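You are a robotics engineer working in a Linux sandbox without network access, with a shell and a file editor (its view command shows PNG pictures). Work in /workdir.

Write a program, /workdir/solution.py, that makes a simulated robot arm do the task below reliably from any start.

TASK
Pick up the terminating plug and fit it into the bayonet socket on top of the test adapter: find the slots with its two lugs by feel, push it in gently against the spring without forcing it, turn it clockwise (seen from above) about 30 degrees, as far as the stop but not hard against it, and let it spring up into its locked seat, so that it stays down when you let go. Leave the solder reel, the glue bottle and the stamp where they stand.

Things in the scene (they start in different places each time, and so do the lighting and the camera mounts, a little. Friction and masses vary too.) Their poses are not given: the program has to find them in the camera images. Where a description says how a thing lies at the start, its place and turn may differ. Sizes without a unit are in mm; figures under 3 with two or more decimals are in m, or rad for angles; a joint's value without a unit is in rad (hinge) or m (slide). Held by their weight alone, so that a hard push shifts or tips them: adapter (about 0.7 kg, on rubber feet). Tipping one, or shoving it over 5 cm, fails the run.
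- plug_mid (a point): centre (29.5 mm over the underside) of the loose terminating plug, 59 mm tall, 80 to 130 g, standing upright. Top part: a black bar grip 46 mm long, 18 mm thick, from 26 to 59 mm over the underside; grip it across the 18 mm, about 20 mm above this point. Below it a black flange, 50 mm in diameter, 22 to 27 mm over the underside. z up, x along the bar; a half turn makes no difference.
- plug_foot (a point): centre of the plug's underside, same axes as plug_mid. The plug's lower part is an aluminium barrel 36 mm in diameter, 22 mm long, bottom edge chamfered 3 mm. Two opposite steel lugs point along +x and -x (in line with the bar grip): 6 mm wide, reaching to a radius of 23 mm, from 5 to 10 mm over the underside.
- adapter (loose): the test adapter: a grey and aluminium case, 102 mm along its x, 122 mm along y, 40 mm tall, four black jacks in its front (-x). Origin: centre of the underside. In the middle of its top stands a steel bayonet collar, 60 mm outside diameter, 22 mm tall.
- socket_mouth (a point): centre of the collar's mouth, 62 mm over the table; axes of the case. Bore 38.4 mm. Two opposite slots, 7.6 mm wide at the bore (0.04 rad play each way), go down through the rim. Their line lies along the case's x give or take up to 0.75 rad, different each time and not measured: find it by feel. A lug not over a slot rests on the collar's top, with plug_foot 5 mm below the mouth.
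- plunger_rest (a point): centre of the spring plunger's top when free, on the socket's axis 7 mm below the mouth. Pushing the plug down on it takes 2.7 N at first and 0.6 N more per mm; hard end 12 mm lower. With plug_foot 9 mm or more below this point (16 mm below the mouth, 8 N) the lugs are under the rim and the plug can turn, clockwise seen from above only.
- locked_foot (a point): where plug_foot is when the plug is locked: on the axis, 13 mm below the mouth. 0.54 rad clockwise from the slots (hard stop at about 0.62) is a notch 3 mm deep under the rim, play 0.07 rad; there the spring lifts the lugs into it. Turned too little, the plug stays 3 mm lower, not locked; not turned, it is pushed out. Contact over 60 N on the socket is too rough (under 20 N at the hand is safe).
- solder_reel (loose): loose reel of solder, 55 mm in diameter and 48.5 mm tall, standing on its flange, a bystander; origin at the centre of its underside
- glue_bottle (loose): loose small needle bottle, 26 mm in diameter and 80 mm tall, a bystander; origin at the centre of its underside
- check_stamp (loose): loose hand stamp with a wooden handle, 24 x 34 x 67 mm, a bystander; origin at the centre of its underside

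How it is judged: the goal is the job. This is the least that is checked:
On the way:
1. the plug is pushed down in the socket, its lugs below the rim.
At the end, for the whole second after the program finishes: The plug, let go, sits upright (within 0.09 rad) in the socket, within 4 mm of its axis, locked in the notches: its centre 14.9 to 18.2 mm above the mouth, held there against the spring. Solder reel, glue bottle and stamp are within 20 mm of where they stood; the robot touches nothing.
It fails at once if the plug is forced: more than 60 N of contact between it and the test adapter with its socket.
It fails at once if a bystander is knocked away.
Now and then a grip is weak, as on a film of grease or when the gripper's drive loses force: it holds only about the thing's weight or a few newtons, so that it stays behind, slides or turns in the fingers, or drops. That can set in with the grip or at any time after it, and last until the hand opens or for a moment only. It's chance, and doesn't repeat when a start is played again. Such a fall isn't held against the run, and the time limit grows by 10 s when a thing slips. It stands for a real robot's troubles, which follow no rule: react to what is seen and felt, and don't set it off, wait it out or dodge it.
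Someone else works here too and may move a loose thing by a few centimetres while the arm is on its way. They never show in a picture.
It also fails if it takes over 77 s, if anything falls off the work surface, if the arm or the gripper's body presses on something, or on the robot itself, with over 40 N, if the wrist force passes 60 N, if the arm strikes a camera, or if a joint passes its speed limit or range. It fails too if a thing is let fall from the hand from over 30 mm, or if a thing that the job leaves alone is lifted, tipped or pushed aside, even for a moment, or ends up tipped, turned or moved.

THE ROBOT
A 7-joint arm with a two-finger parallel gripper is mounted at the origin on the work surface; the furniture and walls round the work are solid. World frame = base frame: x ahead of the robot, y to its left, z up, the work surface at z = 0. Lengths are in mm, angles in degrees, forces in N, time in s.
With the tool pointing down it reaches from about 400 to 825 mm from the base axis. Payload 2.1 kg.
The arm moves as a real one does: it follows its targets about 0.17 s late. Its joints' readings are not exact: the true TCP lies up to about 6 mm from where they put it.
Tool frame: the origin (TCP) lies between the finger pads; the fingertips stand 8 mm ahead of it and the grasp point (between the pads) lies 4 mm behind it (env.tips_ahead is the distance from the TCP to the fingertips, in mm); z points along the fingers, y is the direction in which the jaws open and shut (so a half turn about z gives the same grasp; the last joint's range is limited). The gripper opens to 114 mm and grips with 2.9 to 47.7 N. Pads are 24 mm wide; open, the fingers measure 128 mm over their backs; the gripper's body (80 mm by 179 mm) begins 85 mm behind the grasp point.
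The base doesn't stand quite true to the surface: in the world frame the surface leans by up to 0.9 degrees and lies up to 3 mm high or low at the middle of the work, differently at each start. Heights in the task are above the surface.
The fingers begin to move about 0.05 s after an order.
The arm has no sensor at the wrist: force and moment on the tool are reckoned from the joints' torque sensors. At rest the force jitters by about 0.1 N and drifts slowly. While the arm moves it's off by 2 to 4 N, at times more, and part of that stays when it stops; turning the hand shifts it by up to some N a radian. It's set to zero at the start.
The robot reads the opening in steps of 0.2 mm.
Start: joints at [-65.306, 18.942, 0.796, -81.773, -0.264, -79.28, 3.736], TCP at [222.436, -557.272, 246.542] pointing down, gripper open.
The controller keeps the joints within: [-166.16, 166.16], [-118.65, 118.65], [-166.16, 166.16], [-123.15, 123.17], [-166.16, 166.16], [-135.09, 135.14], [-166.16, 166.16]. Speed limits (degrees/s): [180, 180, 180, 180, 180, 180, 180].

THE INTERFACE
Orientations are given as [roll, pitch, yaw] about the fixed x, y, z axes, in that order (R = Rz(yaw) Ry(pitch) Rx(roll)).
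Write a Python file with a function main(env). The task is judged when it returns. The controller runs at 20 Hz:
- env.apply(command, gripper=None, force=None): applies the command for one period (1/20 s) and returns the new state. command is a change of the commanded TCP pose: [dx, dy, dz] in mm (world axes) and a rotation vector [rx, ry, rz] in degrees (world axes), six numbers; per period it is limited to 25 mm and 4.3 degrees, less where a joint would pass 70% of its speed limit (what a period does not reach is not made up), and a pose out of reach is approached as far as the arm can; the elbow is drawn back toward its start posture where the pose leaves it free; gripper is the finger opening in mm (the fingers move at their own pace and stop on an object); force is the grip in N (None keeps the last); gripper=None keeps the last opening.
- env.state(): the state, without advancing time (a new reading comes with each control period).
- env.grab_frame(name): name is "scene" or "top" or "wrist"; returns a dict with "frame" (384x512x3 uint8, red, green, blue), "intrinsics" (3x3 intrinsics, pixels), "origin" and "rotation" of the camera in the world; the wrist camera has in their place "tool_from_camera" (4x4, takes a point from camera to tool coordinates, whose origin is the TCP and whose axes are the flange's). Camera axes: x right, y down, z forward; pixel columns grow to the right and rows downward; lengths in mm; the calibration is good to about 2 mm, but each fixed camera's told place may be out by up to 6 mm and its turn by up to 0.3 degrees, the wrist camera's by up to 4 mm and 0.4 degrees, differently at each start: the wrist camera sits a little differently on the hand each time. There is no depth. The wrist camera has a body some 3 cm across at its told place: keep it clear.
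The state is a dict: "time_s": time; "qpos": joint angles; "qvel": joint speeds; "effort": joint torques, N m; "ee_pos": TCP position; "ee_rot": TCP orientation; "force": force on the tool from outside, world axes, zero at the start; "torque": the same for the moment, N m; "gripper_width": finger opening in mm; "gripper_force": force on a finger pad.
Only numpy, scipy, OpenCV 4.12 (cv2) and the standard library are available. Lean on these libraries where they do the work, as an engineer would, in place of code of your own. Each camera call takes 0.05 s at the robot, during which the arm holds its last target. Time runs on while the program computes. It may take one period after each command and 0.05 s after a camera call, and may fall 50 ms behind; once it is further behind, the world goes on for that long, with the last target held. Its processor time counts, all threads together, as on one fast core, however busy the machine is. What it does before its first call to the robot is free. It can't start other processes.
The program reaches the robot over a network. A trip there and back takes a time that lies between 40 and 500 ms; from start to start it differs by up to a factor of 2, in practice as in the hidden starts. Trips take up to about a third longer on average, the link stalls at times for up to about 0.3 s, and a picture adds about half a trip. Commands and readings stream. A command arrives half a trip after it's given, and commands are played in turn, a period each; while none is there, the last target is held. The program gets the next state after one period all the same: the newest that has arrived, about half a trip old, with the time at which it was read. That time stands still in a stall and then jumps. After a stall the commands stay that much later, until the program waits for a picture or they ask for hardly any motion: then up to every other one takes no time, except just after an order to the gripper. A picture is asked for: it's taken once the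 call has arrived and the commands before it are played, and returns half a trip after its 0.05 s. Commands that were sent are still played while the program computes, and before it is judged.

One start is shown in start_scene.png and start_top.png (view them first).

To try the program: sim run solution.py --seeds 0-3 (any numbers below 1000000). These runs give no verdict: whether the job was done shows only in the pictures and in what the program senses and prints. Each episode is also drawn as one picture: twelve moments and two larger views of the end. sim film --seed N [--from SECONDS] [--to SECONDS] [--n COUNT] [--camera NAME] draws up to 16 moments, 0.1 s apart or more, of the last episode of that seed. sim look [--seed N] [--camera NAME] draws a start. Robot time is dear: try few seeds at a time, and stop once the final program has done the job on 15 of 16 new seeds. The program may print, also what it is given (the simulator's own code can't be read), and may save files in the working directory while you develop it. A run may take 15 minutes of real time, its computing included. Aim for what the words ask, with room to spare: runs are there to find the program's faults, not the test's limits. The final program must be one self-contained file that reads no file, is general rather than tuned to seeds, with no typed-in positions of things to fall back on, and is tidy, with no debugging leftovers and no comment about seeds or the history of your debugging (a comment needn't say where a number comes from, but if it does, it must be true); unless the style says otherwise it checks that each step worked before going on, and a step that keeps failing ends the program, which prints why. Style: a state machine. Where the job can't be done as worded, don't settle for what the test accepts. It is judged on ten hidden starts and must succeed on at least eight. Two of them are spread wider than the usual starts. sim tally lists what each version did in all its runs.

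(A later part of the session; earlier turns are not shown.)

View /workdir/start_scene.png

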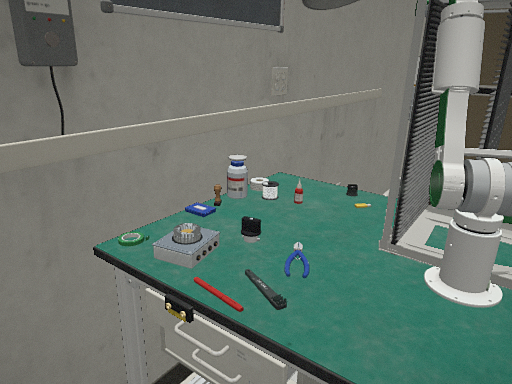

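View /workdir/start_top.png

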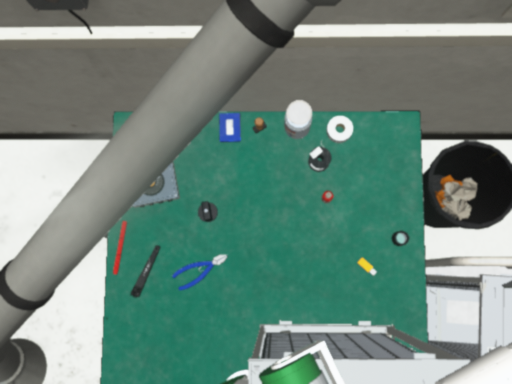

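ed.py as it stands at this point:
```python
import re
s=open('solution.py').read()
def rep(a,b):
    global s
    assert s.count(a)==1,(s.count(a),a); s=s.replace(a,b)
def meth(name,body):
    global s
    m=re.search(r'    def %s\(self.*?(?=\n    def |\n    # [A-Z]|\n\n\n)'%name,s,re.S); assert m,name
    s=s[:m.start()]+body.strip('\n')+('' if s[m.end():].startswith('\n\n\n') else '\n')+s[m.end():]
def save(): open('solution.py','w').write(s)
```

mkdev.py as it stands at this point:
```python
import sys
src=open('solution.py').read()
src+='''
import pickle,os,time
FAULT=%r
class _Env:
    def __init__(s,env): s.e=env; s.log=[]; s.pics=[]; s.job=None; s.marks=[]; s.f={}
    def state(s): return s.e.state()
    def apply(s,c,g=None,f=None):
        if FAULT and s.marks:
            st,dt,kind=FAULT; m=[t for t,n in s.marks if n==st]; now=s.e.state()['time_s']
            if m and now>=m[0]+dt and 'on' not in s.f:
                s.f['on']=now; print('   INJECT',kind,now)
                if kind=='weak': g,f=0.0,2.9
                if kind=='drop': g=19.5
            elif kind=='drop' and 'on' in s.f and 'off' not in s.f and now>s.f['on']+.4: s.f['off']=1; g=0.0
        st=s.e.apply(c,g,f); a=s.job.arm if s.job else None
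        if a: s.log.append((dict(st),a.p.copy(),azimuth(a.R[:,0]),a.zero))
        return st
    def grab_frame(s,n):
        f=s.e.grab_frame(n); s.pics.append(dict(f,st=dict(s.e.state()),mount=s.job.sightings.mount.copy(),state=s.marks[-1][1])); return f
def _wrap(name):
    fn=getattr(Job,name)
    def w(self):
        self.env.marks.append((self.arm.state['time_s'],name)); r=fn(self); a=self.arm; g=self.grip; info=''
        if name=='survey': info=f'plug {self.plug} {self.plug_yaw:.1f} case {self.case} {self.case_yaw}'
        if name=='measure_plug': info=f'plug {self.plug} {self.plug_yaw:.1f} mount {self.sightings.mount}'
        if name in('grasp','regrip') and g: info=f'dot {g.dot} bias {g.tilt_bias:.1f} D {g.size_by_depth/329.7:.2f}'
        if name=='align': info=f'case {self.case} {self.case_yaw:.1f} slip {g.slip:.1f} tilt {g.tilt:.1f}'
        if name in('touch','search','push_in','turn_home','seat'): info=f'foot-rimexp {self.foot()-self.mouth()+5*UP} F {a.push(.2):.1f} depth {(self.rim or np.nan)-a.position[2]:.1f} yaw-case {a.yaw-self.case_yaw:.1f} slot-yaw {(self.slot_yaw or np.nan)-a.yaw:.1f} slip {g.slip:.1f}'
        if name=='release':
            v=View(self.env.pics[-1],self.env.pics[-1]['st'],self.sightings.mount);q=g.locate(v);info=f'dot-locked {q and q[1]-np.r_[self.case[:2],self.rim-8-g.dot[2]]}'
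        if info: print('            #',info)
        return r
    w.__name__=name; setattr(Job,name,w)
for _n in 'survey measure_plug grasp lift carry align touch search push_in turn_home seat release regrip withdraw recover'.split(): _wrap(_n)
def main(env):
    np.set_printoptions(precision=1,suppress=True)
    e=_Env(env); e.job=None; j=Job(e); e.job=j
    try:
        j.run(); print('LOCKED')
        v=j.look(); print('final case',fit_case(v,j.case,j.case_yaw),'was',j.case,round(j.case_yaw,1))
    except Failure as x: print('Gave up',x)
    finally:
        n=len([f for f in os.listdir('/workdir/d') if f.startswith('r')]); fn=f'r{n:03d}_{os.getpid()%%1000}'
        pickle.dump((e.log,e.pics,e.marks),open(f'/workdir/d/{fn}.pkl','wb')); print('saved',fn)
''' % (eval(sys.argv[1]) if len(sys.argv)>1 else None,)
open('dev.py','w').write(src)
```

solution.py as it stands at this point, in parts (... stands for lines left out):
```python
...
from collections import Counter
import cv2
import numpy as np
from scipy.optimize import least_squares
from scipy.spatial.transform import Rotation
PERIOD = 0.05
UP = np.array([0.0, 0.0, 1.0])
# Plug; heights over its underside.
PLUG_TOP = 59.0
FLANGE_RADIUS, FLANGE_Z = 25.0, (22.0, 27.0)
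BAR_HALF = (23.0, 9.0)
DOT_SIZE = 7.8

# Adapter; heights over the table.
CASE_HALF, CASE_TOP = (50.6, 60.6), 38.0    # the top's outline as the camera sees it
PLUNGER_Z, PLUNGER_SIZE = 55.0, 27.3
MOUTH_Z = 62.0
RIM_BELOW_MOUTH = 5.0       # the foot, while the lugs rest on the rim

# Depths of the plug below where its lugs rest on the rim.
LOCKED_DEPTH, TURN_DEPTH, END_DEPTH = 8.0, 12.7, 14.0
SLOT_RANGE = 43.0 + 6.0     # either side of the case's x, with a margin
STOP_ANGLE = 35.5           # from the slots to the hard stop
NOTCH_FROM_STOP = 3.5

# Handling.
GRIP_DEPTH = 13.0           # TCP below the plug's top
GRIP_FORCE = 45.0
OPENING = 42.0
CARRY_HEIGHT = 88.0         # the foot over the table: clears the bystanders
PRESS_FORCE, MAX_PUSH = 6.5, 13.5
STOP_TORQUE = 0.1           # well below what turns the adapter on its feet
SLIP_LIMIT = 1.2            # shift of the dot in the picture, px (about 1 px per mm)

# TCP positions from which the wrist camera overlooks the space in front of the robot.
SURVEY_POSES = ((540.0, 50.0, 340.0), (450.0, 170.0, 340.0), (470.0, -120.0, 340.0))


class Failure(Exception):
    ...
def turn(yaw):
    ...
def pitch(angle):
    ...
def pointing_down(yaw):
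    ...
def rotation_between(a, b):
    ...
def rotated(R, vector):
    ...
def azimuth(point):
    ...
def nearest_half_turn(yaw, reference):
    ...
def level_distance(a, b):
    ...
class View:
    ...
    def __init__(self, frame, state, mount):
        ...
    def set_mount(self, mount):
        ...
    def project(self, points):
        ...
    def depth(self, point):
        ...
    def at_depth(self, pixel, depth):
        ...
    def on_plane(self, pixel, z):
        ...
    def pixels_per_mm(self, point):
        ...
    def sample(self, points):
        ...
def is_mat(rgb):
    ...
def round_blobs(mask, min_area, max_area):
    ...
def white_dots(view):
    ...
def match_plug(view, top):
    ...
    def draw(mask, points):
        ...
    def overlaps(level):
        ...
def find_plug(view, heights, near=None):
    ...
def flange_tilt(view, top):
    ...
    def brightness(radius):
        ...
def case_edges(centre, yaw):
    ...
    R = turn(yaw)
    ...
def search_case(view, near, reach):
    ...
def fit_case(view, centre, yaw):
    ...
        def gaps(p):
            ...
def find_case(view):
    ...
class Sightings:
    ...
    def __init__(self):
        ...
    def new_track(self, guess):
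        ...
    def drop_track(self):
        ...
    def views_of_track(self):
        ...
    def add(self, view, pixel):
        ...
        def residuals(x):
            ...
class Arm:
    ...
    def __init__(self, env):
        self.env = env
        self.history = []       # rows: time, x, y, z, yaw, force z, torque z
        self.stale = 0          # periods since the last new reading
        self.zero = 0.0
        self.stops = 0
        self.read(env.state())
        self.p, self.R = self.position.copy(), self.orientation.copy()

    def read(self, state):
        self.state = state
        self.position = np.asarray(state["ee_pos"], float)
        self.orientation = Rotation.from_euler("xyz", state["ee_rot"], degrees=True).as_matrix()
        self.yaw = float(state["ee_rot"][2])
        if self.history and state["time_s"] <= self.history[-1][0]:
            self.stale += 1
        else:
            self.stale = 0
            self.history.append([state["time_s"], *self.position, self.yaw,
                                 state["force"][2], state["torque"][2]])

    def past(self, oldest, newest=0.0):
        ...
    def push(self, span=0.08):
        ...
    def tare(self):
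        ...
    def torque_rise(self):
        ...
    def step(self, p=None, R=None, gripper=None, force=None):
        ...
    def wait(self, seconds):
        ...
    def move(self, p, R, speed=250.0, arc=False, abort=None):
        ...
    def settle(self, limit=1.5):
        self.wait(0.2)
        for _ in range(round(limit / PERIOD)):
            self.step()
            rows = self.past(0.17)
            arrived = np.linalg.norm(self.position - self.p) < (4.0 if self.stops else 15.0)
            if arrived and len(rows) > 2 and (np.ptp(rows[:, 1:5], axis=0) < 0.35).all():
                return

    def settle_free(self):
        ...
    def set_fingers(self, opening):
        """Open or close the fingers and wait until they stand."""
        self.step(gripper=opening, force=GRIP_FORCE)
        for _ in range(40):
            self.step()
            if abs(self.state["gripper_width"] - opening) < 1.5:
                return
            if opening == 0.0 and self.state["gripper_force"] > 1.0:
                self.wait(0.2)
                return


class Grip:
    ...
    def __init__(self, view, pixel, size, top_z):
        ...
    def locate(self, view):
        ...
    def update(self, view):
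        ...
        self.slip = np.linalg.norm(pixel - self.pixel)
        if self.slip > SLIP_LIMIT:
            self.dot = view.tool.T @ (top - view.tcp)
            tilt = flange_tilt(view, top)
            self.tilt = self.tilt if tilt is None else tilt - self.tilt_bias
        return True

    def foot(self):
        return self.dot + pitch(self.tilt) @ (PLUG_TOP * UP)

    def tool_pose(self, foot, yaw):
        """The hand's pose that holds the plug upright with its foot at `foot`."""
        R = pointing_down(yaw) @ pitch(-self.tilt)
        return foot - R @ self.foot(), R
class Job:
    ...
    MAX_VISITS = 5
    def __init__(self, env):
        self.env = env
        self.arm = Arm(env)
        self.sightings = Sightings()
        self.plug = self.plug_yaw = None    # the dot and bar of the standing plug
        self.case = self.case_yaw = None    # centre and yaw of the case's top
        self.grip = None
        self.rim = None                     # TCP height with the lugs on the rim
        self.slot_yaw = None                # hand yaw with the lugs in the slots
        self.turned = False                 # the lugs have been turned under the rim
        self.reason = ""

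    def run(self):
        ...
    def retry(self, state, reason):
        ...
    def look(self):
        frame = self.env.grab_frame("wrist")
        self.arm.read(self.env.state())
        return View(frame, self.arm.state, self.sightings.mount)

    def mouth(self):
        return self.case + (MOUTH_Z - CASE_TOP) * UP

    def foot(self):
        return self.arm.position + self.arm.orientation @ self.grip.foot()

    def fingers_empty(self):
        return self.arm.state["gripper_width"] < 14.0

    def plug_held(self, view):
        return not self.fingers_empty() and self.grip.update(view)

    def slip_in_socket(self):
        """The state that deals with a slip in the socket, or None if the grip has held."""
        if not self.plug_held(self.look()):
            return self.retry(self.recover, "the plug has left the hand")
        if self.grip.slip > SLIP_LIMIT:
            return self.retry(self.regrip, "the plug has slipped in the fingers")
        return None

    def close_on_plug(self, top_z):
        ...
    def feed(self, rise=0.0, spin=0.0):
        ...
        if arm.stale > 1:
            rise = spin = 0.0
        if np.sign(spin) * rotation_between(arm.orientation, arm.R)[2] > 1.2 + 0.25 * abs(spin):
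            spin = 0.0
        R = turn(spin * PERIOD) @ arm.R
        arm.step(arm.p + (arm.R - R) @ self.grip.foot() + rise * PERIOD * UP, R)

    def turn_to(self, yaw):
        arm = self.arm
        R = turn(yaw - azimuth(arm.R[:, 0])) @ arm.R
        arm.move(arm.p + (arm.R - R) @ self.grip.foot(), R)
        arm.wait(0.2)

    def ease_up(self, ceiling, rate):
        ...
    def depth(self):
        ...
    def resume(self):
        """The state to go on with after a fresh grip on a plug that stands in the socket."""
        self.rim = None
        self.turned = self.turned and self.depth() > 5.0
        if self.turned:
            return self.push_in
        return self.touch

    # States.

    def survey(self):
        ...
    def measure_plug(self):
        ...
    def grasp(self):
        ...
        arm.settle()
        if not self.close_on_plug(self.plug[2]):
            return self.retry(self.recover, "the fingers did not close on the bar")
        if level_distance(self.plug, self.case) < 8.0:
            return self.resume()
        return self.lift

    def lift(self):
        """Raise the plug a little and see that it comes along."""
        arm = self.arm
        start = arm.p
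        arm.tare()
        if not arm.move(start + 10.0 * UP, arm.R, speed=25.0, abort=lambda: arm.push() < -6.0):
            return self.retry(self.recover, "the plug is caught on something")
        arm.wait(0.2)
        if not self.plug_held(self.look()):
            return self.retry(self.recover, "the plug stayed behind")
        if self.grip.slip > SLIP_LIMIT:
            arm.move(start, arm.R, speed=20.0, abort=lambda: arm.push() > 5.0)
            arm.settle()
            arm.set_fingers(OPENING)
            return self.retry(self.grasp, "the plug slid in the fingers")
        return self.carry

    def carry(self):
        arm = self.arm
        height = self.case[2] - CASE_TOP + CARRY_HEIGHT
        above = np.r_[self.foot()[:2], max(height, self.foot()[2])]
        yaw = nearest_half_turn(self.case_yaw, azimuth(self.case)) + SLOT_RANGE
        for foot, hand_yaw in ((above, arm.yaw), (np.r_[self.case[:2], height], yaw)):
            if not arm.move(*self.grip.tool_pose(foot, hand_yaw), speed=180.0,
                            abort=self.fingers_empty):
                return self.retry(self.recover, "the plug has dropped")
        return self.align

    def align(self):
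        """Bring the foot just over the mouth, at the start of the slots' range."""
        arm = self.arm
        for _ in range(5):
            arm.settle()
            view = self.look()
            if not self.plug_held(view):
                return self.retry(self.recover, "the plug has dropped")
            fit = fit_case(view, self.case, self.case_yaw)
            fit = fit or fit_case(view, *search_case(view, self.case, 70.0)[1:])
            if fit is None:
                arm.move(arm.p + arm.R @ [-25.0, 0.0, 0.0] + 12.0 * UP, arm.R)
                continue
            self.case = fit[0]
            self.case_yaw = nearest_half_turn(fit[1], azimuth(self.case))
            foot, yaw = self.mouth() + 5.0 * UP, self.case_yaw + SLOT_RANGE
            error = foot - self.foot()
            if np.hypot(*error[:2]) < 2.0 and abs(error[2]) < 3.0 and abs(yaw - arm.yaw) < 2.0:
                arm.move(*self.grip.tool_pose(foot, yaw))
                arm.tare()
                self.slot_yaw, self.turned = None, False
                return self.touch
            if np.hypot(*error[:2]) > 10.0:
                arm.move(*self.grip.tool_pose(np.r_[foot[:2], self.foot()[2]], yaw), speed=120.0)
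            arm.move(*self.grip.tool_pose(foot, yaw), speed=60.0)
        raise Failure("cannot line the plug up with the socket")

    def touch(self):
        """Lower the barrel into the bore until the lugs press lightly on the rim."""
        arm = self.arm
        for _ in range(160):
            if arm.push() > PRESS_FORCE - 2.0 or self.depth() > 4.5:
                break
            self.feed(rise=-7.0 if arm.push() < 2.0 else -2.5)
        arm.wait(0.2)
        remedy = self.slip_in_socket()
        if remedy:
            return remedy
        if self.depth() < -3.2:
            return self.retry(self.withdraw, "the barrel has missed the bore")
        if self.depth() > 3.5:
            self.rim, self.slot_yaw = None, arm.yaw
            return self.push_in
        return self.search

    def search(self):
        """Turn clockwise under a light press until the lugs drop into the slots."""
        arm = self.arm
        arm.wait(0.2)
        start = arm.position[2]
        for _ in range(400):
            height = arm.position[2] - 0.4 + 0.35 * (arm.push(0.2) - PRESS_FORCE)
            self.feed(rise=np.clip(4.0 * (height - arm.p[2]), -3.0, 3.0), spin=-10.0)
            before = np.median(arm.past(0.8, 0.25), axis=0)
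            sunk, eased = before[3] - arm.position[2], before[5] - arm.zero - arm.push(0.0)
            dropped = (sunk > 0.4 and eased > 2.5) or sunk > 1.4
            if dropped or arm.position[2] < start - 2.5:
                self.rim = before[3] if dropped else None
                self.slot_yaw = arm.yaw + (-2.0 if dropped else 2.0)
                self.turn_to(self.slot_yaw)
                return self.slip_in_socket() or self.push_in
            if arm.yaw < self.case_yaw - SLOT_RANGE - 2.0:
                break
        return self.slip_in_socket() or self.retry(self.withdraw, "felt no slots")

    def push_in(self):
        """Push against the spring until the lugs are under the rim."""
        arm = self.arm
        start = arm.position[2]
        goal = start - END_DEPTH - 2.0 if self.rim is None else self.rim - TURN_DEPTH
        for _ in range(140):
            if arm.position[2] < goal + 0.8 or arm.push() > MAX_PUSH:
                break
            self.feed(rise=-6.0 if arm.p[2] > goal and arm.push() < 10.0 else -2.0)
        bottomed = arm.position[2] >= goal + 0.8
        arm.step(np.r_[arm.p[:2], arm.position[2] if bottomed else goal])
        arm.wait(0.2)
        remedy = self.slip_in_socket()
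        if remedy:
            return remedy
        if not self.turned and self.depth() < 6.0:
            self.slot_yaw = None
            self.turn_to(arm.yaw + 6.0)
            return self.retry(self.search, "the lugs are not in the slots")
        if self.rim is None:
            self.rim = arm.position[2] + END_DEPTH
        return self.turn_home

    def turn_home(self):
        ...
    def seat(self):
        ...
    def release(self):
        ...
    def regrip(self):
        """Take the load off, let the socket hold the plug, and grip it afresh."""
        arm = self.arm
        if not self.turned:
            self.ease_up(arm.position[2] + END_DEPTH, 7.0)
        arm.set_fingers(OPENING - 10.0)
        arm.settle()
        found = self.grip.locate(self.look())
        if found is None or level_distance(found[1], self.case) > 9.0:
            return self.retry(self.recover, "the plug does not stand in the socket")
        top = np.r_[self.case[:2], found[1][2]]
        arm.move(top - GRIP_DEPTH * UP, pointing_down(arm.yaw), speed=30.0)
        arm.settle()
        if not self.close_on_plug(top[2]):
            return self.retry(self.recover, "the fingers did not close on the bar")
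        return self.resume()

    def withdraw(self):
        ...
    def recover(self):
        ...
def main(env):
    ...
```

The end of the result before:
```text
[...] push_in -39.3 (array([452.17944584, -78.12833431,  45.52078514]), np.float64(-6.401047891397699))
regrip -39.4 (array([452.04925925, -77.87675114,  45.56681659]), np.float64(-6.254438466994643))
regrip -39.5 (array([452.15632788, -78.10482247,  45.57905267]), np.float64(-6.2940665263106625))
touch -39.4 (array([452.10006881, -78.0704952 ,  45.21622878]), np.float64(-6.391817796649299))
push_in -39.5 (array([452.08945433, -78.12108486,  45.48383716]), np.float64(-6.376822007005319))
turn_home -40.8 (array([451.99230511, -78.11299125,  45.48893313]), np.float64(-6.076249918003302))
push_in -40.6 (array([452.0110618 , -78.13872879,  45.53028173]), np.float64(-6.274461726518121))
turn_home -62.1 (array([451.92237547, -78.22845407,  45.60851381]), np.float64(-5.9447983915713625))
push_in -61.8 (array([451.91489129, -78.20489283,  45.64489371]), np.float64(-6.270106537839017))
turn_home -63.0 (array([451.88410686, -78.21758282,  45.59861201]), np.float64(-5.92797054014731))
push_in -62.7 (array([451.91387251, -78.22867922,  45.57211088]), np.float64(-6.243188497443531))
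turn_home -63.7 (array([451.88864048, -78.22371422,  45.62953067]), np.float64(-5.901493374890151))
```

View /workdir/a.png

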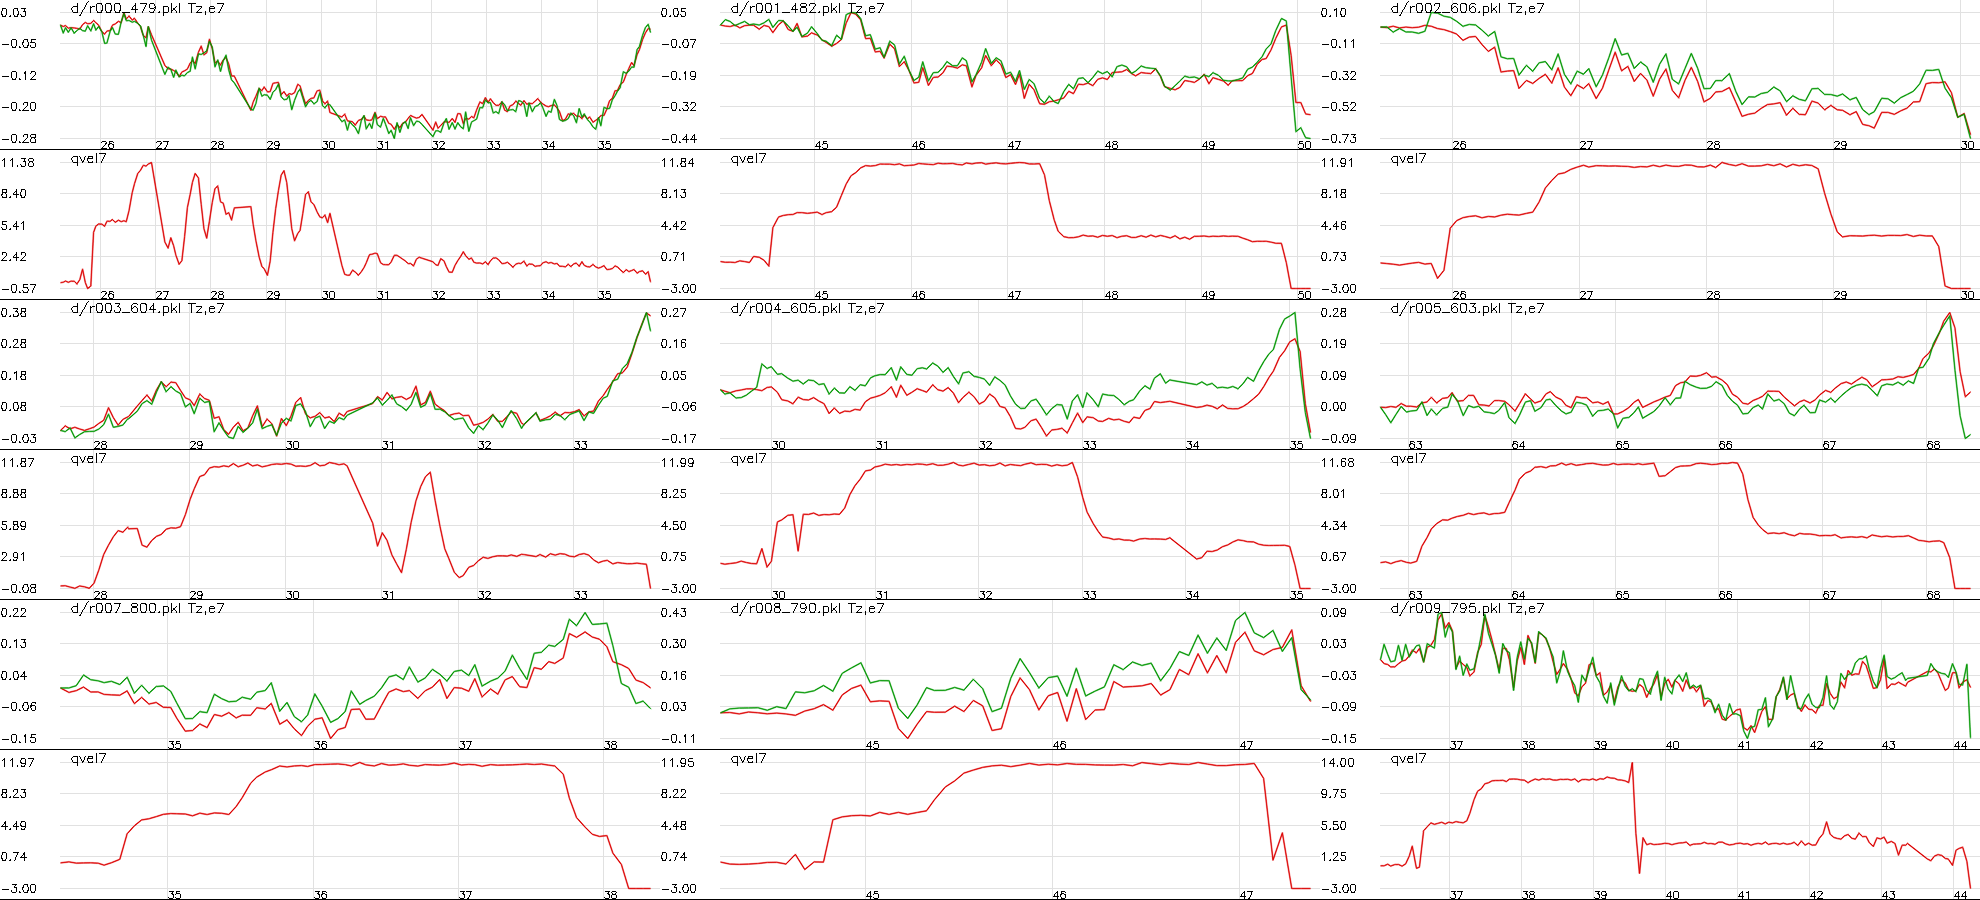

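```bash
cd /workdir; cat > e4.py <<'E'
import ed
from ed import rep,meth,save
rep("(50.6, 60.6), 38.0 ","(50.6, 60.6), 38.7 ")
rep("STOP_TORQUE = 0.1           # well below what turns the adapter on its feet","STOP_TORQUE = 0.14          # below what turns the adapter on its feet")
rep('''        self.stops = 0
''','''        self.stops = 0
        self.weakened = False   # the fingers' drive has lost force since they closed
''')
rep('''        self.yaw = float(state["ee_rot"][2])
''','''        self.yaw = float(state["ee_rot"][2])
        self.weakened |= bool(state["gripper_force"] < 0.4 * GRIP_FORCE)
''')
rep('''                self.wait(0.2)
                return
''','''                self.wait(0.2)
                self.weakened = False
                return
''')
rep('''        self.slot_yaw = None                # hand yaw with the lugs in the slots
''','''        self.slot = None                    # the slots' angle from the case's x
''')
meth('slip_in_socket','''
    def inspect(self):
        """Check on case and grip; returns the state that deals with a bad grip, or None."""
        view = self.look()
        self.case_yaw = (fit_case(view, self.case, self.case_yaw) or (None, self.case_yaw))[1]
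        if not self.plug_held(view):
            return self.retry(self.recover, "the plug has left the hand")
        if self.grip.slip > SLIP_LIMIT or self.arm.weakened:
            return self.retry(self.regrip, "the grip is weak or the plug has slipped")
        return None

    def angle(self, yaw):
        """How far a hand yaw is clockwise from the slots."""
        return self.case_yaw + self.slot - yaw
''')
ed.s=ed.s.replace('slip_in_socket()','inspect()')
meth('lift','''
    def lift(self):
        """Raise the plug, first a little to see that it comes along, then to carrying height."""
        arm = self.arm
        start = arm.p
        arm.tare()
        if not arm.move(start + 10.0 * UP, arm.R, speed=25.0, abort=lambda: arm.push() < -6.0):
            return self.retry(self.recover, "the plug is caught on something")
        arm.wait(0.2)
        if not self.plug_held(self.look()):
            return self.retry(self.recover, "the plug stayed behind")
        if self.grip.slip < SLIP_LIMIT and not arm.weakened:
            rise = max(self.carry_height() - self.foot()[2], 0.0)
            if arm.move(arm.p + rise * UP, arm.R, speed=120.0, abort=lambda: arm.weakened):
                return self.carry
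            if not self.plug_held(self.look()):
                return self.retry(self.recover, "the plug has dropped")
        slid = max(self.grip.dot[2] - self.grip.first_dot[2], 0.0)
        arm.move(start + slid * UP, arm.R, speed=100.0)
        arm.settle()
        arm.set_fingers(OPENING)
        return self.retry(self.grasp, "the grip is weak: the plug is set down again")
''')
meth('carry','''
    def carry(self):
        foot = np.r_[self.case[:2], self.carry_height()]
        yaw = nearest_half_turn(self.case_yaw, azimuth(self.case)) + SLOT_RANGE
        if not self.arm.move(*self.grip.tool_pose(foot, yaw), speed=180.0, abort=self.fingers_empty):
            return self.retry(self.recover, "the plug has dropped")
        return self.align
''')
rep('''    def foot(self):
        return self.arm.position''','''    def carry_height(self):
        return self.case[2] - CASE_TOP + CARRY_HEIGHT

    def foot(self):
        return self.arm.position''')
rep("self.slot_yaw, self.turned = None, False","self.turned = False")
rep("self.feed(rise=-7.0 if arm.push() < 2.0 else -2.5)","self.feed(rise=-2.5 if arm.push() > 2.0 else -4.5 if self.depth() > -3.0 else -8.0)")
rep("self.rim, self.slot_yaw = None, arm.yaw","self.rim, self.slot = None, arm.yaw - self.case_yaw")
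rep('''                self.slot_yaw = arm.yaw + (-2.0 if dropped else 2.0)
                self.turn_to(self.slot_yaw)
''','''                self.slot = arm.yaw - self.case_yaw + (-2.0 if dropped else 2.0)
                self.turn_to(self.case_yaw + self.slot)
''')
rep("if arm.yaw < self.case_yaw - SLOT_RANGE - 2.0:","if arm.weakened or arm.yaw < self.case_yaw - SLOT_RANGE - 2.0:")
rep("if arm.position[2] < goal + 0.8 or arm.push() > MAX_PUSH:","if arm.position[2] < goal + 0.8 or arm.push() > MAX_PUSH or arm.weakened:")
rep('''            self.slot_yaw = None
''','')
rep('''        return self.turn_home
''','''        return self.turn_home if self.turned else self.turn_under
''')
meth('turn_home','''
    def turn_under(self):
        """Turn the lugs under the rim; if the adapter turns along, they are not deep enough."""
        arm = self.arm
        for _ in range(80):
            if self.angle(azimuth(arm.R[:, 0])) > 10.0 or not self.turn_held_down(9.0):
                break
        arm.wait(0.15)
        remedy = self.inspect()
        self.turned = self.angle(arm.yaw) > 6.5
        if remedy:
            return remedy
        if not self.turned:
            self.turn_to(self.case_yaw + self.slot)
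            self.rim = None
            return self.retry(self.push_in, "the lugs did not pass under the rim")
        return self.turn_home

    def turn_home(self):
        """Turn on, creep up to the stop, and ease back to the middle of the notches.

        The torque reading is rough, so a light rise counts only where the stop can be.
        """
        arm = self.arm
        for _ in range(300):
            ahead, angle = self.angle(azimuth(arm.R[:, 0])), self.angle(arm.yaw)
            if not self.turn_held_down(12.0 if ahead < STOP_ANGLE - 2.5 else 2.7):
                break
            if angle > STOP_ANGLE - 1.0 and arm.torque_rise() > STOP_TORQUE:
                break
            if angle > STOP_ANGLE - 5.0 and arm.torque_rise() > 2.0 * STOP_TORQUE:
                break
            if angle > STOP_ANGLE + 6.5:
                break
        at_stop = self.angle(arm.yaw) > STOP_ANGLE - 5.0
        self.turn_to(arm.yaw + (NOTCH_FROM_STOP if at_stop else 0.0))
        remedy = self.inspect()
        if remedy:
            return remedy
        if not at_stop:
            self.rim = None
            return self.retry(self.push_in, "lost the spring's push while turning")
        return self.seat
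''')
rep('''    def turn_to(self, yaw):''','''    def turn_held_down(self, rate):
        """One period of turning clockwise; False once the hand no longer holds the spring down."""
        arm = self.arm
        self.feed(rise=max(0.0, arm.push(0.2) - MAX_PUSH + 1.5), spin=-rate)
        return arm.push(0.2) > 3.0 and not arm.weakened

    def turn_to(self, yaw):''')
rep('''        if not self.turned:
            self.ease_up(arm.position[2] + END_DEPTH, 7.0)
        arm.set_fingers(OPENING - 10.0)
''','''        if self.turned:
            self.ease_up(arm.position[2] + self.grip.first_dot[2] - self.grip.dot[2], 5.0)
        else:
            self.ease_up(arm.position[2] + 2.0 * END_DEPTH, 8.0)
        arm.set_fingers(OPENING)
''')
save()
E
python3 e4.py; sed -i "s/slot-yaw {(self.slot_yaw or np.nan)-a.yaw:.1f}/angle {self.angle(a.yaw) if self.slot is not None else 0:.1f} caseyaw {self.case_yaw:.1f}/; s/turn_home seat/turn_under turn_home seat/; s/'push_in','turn_home'/'push_in','turn_under','turn_home'/" mkdev.py; python3 mkdev.py; sim run dev.py --seeds 10-17 > o.txt; grep -v '#.*\(plug\|dot \[\)' o.txt
```

```text
seed 10: ran (42.62 s, 0.2 s of it while the program computed)
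  peaks (forces smoothed over 0.04 s; joint_speed as a share of its limit): {'wrist_N': 9.61, 'joint_speed': 0.49}
  printed:
      0.0 s  survey
      4.5 s  measure_plug
     10.5 s  grasp
     14.5 s  lift
     15.9 s  carry
     18.0 s  align
                # case [511.2 -87.   38.6] 11.3 slip 0.3 tilt 0.0
     20.9 s  touch
             the barrel has missed the bore
                # foot-rimexp [1.  0.6 3.5] F 8.7 depth nan yaw-case 49.1 angle 0.0 caseyaw 11.3 slip 0.3
     22.4 s  withdraw
     23.6 s  align
                # case [510.  -87.7  38.7] 11.3 slip 0.3 tilt 0.0
     25.3 s  touch
             the barrel has missed the bore
                # foot-rimexp [0.9 0.6 3.4] F 9.0 depth nan yaw-case 49.0 angle 0.0 caseyaw 11.3 slip 0.3
     26.8 s  withdraw
     28.0 s  align
                # case [508.9 -88.2  38.7] 11.3 slip 0.3 tilt 0.0
     29.9 s  touch
             the barrel has missed the bore
                # foot-rimexp [1.  0.7 3.5] F 9.1 depth nan yaw-case 49.1 angle 0.0 caseyaw 11.3 slip 0.3
     31.4 s  withdraw
     32.5 s  align
                # case [507.8 -88.8  38.7] 11.3 slip 0.3 tilt 0.0
     34.3 s  touch
             the barrel has missed the bore
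                # foot-rimexp [1.  0.7 3.5] F 8.6 depth nan yaw-case 49.0 angle 0.0 caseyaw 11.3 slip 0.3
     35.8 s  withdraw
     37.0 s  align
                # case [506.6 -89.4  38.7] 11.3 slip 0.3 tilt 0.0
     38.6 s  touch
             the barrel has missed the bore
                # foot-rimexp [1.  0.6 3.5] F 8.2 depth nan yaw-case 49.0 angle 0.0 caseyaw 11.3 slip 0.3
     40.1 s  withdraw
    Gave up step 'align' keeps failing: the barrel has missed the bore
    saved r013_975
seed 11: ran (40.15 s, 0.07 s of it while the program computed)
  peaks (forces smoothed over 0.04 s; joint_speed as a share of its limit): {'wrist_N': 10.46, 'joint_speed': 0.41}
  printed:
      0.0 s  survey
      4.0 s  measure_plug
     10.4 s  grasp
     14.2 s  lift
     15.6 s  carry
     16.7 s  align
                # case [492.3  16.3  34.9] -13.3 slip 0.1 tilt 0.0
     19.2 s  touch
                # foot-rimexp [-0.   0.1  0.9] F 8.5 depth nan yaw-case 49.3 angle 0.0 caseyaw -13.3 slip 0.1
     21.1 s  search
                # foot-rimexp [-0.4  0.9 -1.2] F 2.4 depth 1.8 yaw-case 10.7 angle -0.1 caseyaw -13.3 slip 0.1
     25.7 s  push_in
                # foot-rimexp [  0.3   0.3 -11.6] F 8.9 depth 12.2 yaw-case 10.5 angle 0.1 caseyaw -13.4 slip 0.1
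     28.3 s  turn_under
                # foot-rimexp [  0.9   0.3 -11.9] F 9.3 depth 12.5 yaw-case 1.1 angle 9.4 caseyaw -13.7 slip 0.1
     29.8 s  turn_home
                # foot-rimexp [  1.1   0.3 -12.6] F 9.2 depth 13.2 yaw-case -23.7 angle 34.3 caseyaw -13.1 slip 0.2
     34.0 s  seat
                # foot-rimexp [ 1.1  0.3 -8.3] F 5.7 depth 9.0 yaw-case -22.9 angle 33.5 caseyaw -13.5 slip 0.1
     36.1 s  release
                # dot-locked [0.6 0.4 1.2]
    LOCKED
    final case (array([492.2,  17.1,  34.9]), np.float64(-13.489938916151832)) was [492.3  16.3  34.9] -13.5
    saved r012_980
seed 12: ran (37.95 s, 0.13 s of it while the program computed)
  peaks (forces smoothed over 0.04 s; joint_speed as a share of its limit): {'wrist_N': 10.43, 'joint_speed': 0.42}
  printed:
      0.0 s  survey
      3.9 s  measure_plug
      9.9 s  grasp
     13.0 s  lift
     14.4 s  carry
     15.8 s  align
                # case [592.  174.2  44.1] -14.0 slip 0.2 tilt 0.0
     18.6 s  touch
                # foot-rimexp [ 0.1  0.2 -1.1] F 7.6 depth nan yaw-case 49.1 angle 0.0 caseyaw -14.1 slip 0.1
     21.0 s  search
                # foot-rimexp [-0.3  0.  -2.8] F 1.7 depth 1.6 yaw-case 32.3 angle -0.1 caseyaw -14.1 slip 0.1
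     23.4 s  push_in
                # foot-rimexp [  0.5   0.2 -13.4] F 9.8 depth 12.1 yaw-case 32.2 angle -0.0 caseyaw -14.0 slip 0.1
     26.3 s  turn_under
                # foot-rimexp [  0.5  -0.2 -13.7] F 8.9 depth 12.5 yaw-case 22.8 angle 9.4 caseyaw -14.2 slip 0.1
     27.8 s  turn_home
                # foot-rimexp [  0.4  -0.3 -15. ] F 10.5 depth 13.7 yaw-case 0.2 angle 32.0 caseyaw -13.4 slip 0.0
     31.6 s  seat
                # foot-rimexp [  0.4  -0.2 -10.4] F 5.9 depth 9.2 yaw-case 0.9 angle 31.3 caseyaw -13.9 slip 0.0
     34.2 s  release
                # dot-locked [ 0.  -0.   0.3]
    LOCKED
    final case (array([591.6, 173.9,  43.8]), np.float64(-13.888056022634002)) was [592.  174.2  44.1] -13.9
    saved r011_977
seed 13: ran (37.42 s, 0.13 s of it while the program computed)
  peaks (forces smoothed over 0.04 s; joint_speed as a share of its limit): {'wrist_N': 11.1, 'joint_speed': 0.45}; upsets: ['plug was moved 32 mm at 5.0 s']
  printed:
      0.0 s  survey
      4.3 s  measure_plug
     10.8 s  grasp
     14.2 s  lift
     15.6 s  carry
     17.0 s  align
                # case [548.1 236.7  42.9] -17.6 slip 0.1 tilt 0.0
     19.1 s  touch
                # foot-rimexp [0.6 0.5 0.2] F 7.7 depth nan yaw-case 49.1 angle 0.0 caseyaw -17.7 slip 0.0
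     21.1 s  search
                # foot-rimexp [-0.4  0.  -1.1] F 0.3 depth 1.1 yaw-case 40.1 angle 0.2 caseyaw -17.6 slip 0.1
     23.0 s  push_in
                # foot-rimexp [  0.9   0.8 -12.1] F 9.3 depth 12.1 yaw-case 40.3 angle 0.0 caseyaw -17.6 slip 0.1
     26.3 s  turn_under
                # foot-rimexp [  0.9  -0.  -12.8] F 10.7 depth 12.8 yaw-case 30.3 angle 10.0 caseyaw -17.8 slip 0.1
     27.9 s  turn_home
                # foot-rimexp [  0.8  -0.  -13.5] F 9.7 depth 13.5 yaw-case 6.4 angle 33.9 caseyaw -17.3 slip 0.1
     31.7 s  seat
                # foot-rimexp [ 0.9 -0.  -9.3] F 6.8 depth 9.3 yaw-case 7.0 angle 33.2 caseyaw -17.6 slip 0.1
     34.0 s  release
                # dot-locked [ 0.4 -0.2 -0.5]
    LOCKED
    final case (array([548. , 236.6,  42.7]), np.float64(-17.665170258977433)) was [548.1 236.7  42.9] -17.6
    saved r010_978
seed 14: ran (41.89 s)
  peaks (forces smoothed over 0.04 s; joint_speed as a share of its limit): {'wrist_N': 9.98, 'joint_speed': 0.41}
  printed:
      0.0 s  survey
      3.8 s  measure_plug
     10.0 s  grasp
     13.2 s  lift
     14.5 s  carry
     17.1 s  align
                # case [514.1 231.4  39. ] 6.8 slip 0.4 tilt 0.0
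     20.7 s  touch
                # foot-rimexp [ 0.2 -0.1 -0.2] F 8.1 depth nan yaw-case 48.8 angle 0.0 caseyaw 6.8 slip 0.4
     22.8 s  search
                # foot-rimexp [-1.  -0.7 -1.9] F 2.1 depth 1.6 yaw-case 6.3 angle 0.1 caseyaw 6.8 slip 0.3
     27.8 s  push_in
                # foot-rimexp [  0.3   0.1 -12.5] F 9.9 depth 12.2 yaw-case 6.3 angle 0.1 caseyaw 6.9 slip 0.3
     30.7 s  turn_under
                # foot-rimexp [  0.4  -0.5 -12.8] F 9.0 depth 12.5 yaw-case -2.6 angle 8.9 caseyaw 6.5 slip 0.3
     32.1 s  turn_home
                # foot-rimexp [  0.2  -0.1 -13.9] F 9.4 depth 13.6 yaw-case -27.1 angle 33.5 caseyaw 7.1 slip 0.2
     36.4 s  seat
                # foot-rimexp [ 0.2 -0.1 -9.5] F 6.1 depth 9.2 yaw-case -26.4 angle 32.8 caseyaw 6.8 slip 0.2
     38.6 s  release
                # dot-locked [0.7 0.3 1.3]
    LOCKED
    final case (array([513.8, 231.5,  39. ]), np.float64(6.70486317680304)) was [514.1 231.4  39. ] 6.8
    saved r015_8
seed 15: ran (37.63 s, 0.08 s of it while the program computed)
  peaks (forces smoothed over 0.04 s; joint_speed as a share of its limit): {'wrist_N': 8.67, 'joint_speed': 0.49}
  printed:
      0.0 s  survey
      4.2 s  measure_plug
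     10.7 s  grasp
     13.8 s  lift
     15.2 s  carry
     17.0 s  align
                # case [471.8  56.4  40.8] -5.6 slip 0.2 tilt 0.0
     19.3 s  touch
                # foot-rimexp [ 0.1 -0.1 -1.3] F 8.0 depth nan yaw-case 49.2 angle 0.0 caseyaw -5.8 slip 0.2
     21.7 s  search
                # foot-rimexp [-0.3 -0.7 -2.5] F 0.4 depth 1.1 yaw-case 40.4 angle 0.1 caseyaw -5.7 slip 0.2
     23.3 s  push_in
                # foot-rimexp [  0.2  -0.2 -13.7] F 8.5 depth 12.3 yaw-case 40.4 angle 0.2 caseyaw -5.7 slip 0.1
     25.9 s  turn_under
                # foot-rimexp [  0.4  -0.  -14.5] F 10.0 depth 13.1 yaw-case 31.3 angle 9.2 caseyaw -5.8 slip 0.1
     27.3 s  turn_home
                # foot-rimexp [  0.9  -1.2 -14.8] F 10.4 depth 13.4 yaw-case 6.2 angle 34.3 caseyaw -5.2 slip 0.1
     31.9 s  seat
                # foot-rimexp [  0.9  -1.2 -10.5] F 6.6 depth 9.1 yaw-case 7.1 angle 33.5 caseyaw -5.7 slip 0.1
     34.1 s  release
                # dot-locked [ 0.9 -1.3  1.4]
    LOCKED
    final case (array([471.4,  55.6,  40.5]), np.float64(-5.68663833478463)) was [471.8  56.4  40.8] -5.7
    saved r014_16
seed 16: ran (40.38 s, 0.14 s of it while the program computed)
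  peaks (forces smoothed over 0.04 s; joint_speed as a share of its limit): {'wrist_N': 10.04, 'joint_speed': 0.39}; upsets: ['plug was moved 20 mm at 4.8 s']
  printed:
      0.0 s  survey
      3.9 s  measure_plug
      9.6 s  grasp
     12.9 s  lift
     14.3 s  carry
     17.4 s  align
                # case [490.5 110.2  44.8] 11.6 slip 0.3 tilt 0.0
     20.3 s  touch
                # foot-rimexp [ 0.2  0.1 -0.8] F 8.3 depth nan yaw-case 48.7 angle 0.0 caseyaw 11.6 slip 0.2
     22.5 s  search
                # foot-rimexp [-0.6 -0.2 -2.4] F 0.5 depth 1.6 yaw-case 25.3 angle 0.0 caseyaw 11.6 slip 0.2
     25.6 s  push_in
                # foot-rimexp [  0.7   0.2 -13. ] F 8.7 depth 12.2 yaw-case 25.4 angle -0.1 caseyaw 11.6 slip 0.2
     28.4 s  turn_under
                # foot-rimexp [  0.6  -0.8 -13.8] F 9.3 depth 12.9 yaw-case 15.9 angle 9.4 caseyaw 11.4 slip 0.2
     29.8 s  turn_home
                # foot-rimexp [  0.4  -0.2 -14.4] F 8.7 depth 13.5 yaw-case -8.5 angle 33.9 caseyaw 12.0 slip 0.2
     34.2 s  seat
                # foot-rimexp [  0.4  -0.2 -10. ] F 5.3 depth 9.1 yaw-case -7.7 angle 33.1 caseyaw 11.5 slip 0.1
     36.8 s  release
                # dot-locked [1.5 0.4 1.5]
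    LOCKED
    final case (array([490. , 109.4,  44.2]), np.float64(11.693156746443407)) was [490.5 110.2  44.8] 11.5
    saved r016_19
seed 17: ran (43.57 s, 0.1 s of it while the program computed)
  peaks (forces smoothed over 0.04 s; joint_speed as a share of its limit): {'wrist_N': 9.57, 'joint_speed': 0.41}
  printed:
      0.0 s  survey
      3.6 s  measure_plug
     10.0 s  grasp
     13.2 s  lift
     14.5 s  carry
     15.5 s  align
                # case [460.5 -94.1  42.5] 3.4 slip 0.1 tilt 0.0
     17.8 s  touch
                # foot-rimexp [0.3 0.  0.7] F 8.4 depth nan yaw-case 49.0 angle 0.0 caseyaw 3.3 slip 0.0
     19.8 s  search
                # foot-rimexp [-0.2  0.3 -0.5] F 0.3 depth 1.2 yaw-case -43.0 angle 0.1 caseyaw 3.4 slip 0.2
     29.9 s  push_in
                # foot-rimexp [  0.7  -0.1 -11.6] F 9.6 depth 12.2 yaw-case -42.9 angle 0.0 caseyaw 3.4 slip 0.2
     32.8 s  turn_under
                # foot-rimexp [  0.6  -0.3 -11.6] F 9.7 depth 12.3 yaw-case -53.0 angle 10.0 caseyaw 3.2 slip 0.2
     34.2 s  turn_home
                # foot-rimexp [  0.6  -0.8 -12.5] F 10.8 depth 13.1 yaw-case -76.4 angle 33.5 caseyaw 3.5 slip 0.2
     38.0 s  seat
                # foot-rimexp [ 0.6 -0.7 -8.3] F 7.2 depth 8.9 yaw-case -76.0 angle 33.1 caseyaw 3.4 slip 0.2
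     40.1 s  release
                # dot-locked [ 0.6 -1.4  0.2]
    LOCKED
    final case (array([460. , -94. ,  43.4]), np.float64(3.3449603443812794)) was [460.5 -94.1  42.5] 3.4
    saved r017_22
seed 10 drawn, picture: /workdir/pics/film_21_10.png
seed 11 drawn, picture: /workdir/pics/film_21_11.png
seed 12 drawn, picture: /workdir/pics/film_21_12.png
seed 13 drawn, picture: /workdir/pics/film_21_13.png
seed 14 drawn, picture: /workdir/pics/film_21_14.png
seed 15 drawn, picture: /workdir/pics/film_21_15.png
seed 16 drawn, picture: /workdir/pics/film_21_16.png
seed 17 drawn, picture: /workdir/pics/film_21_17.png
8 run
```

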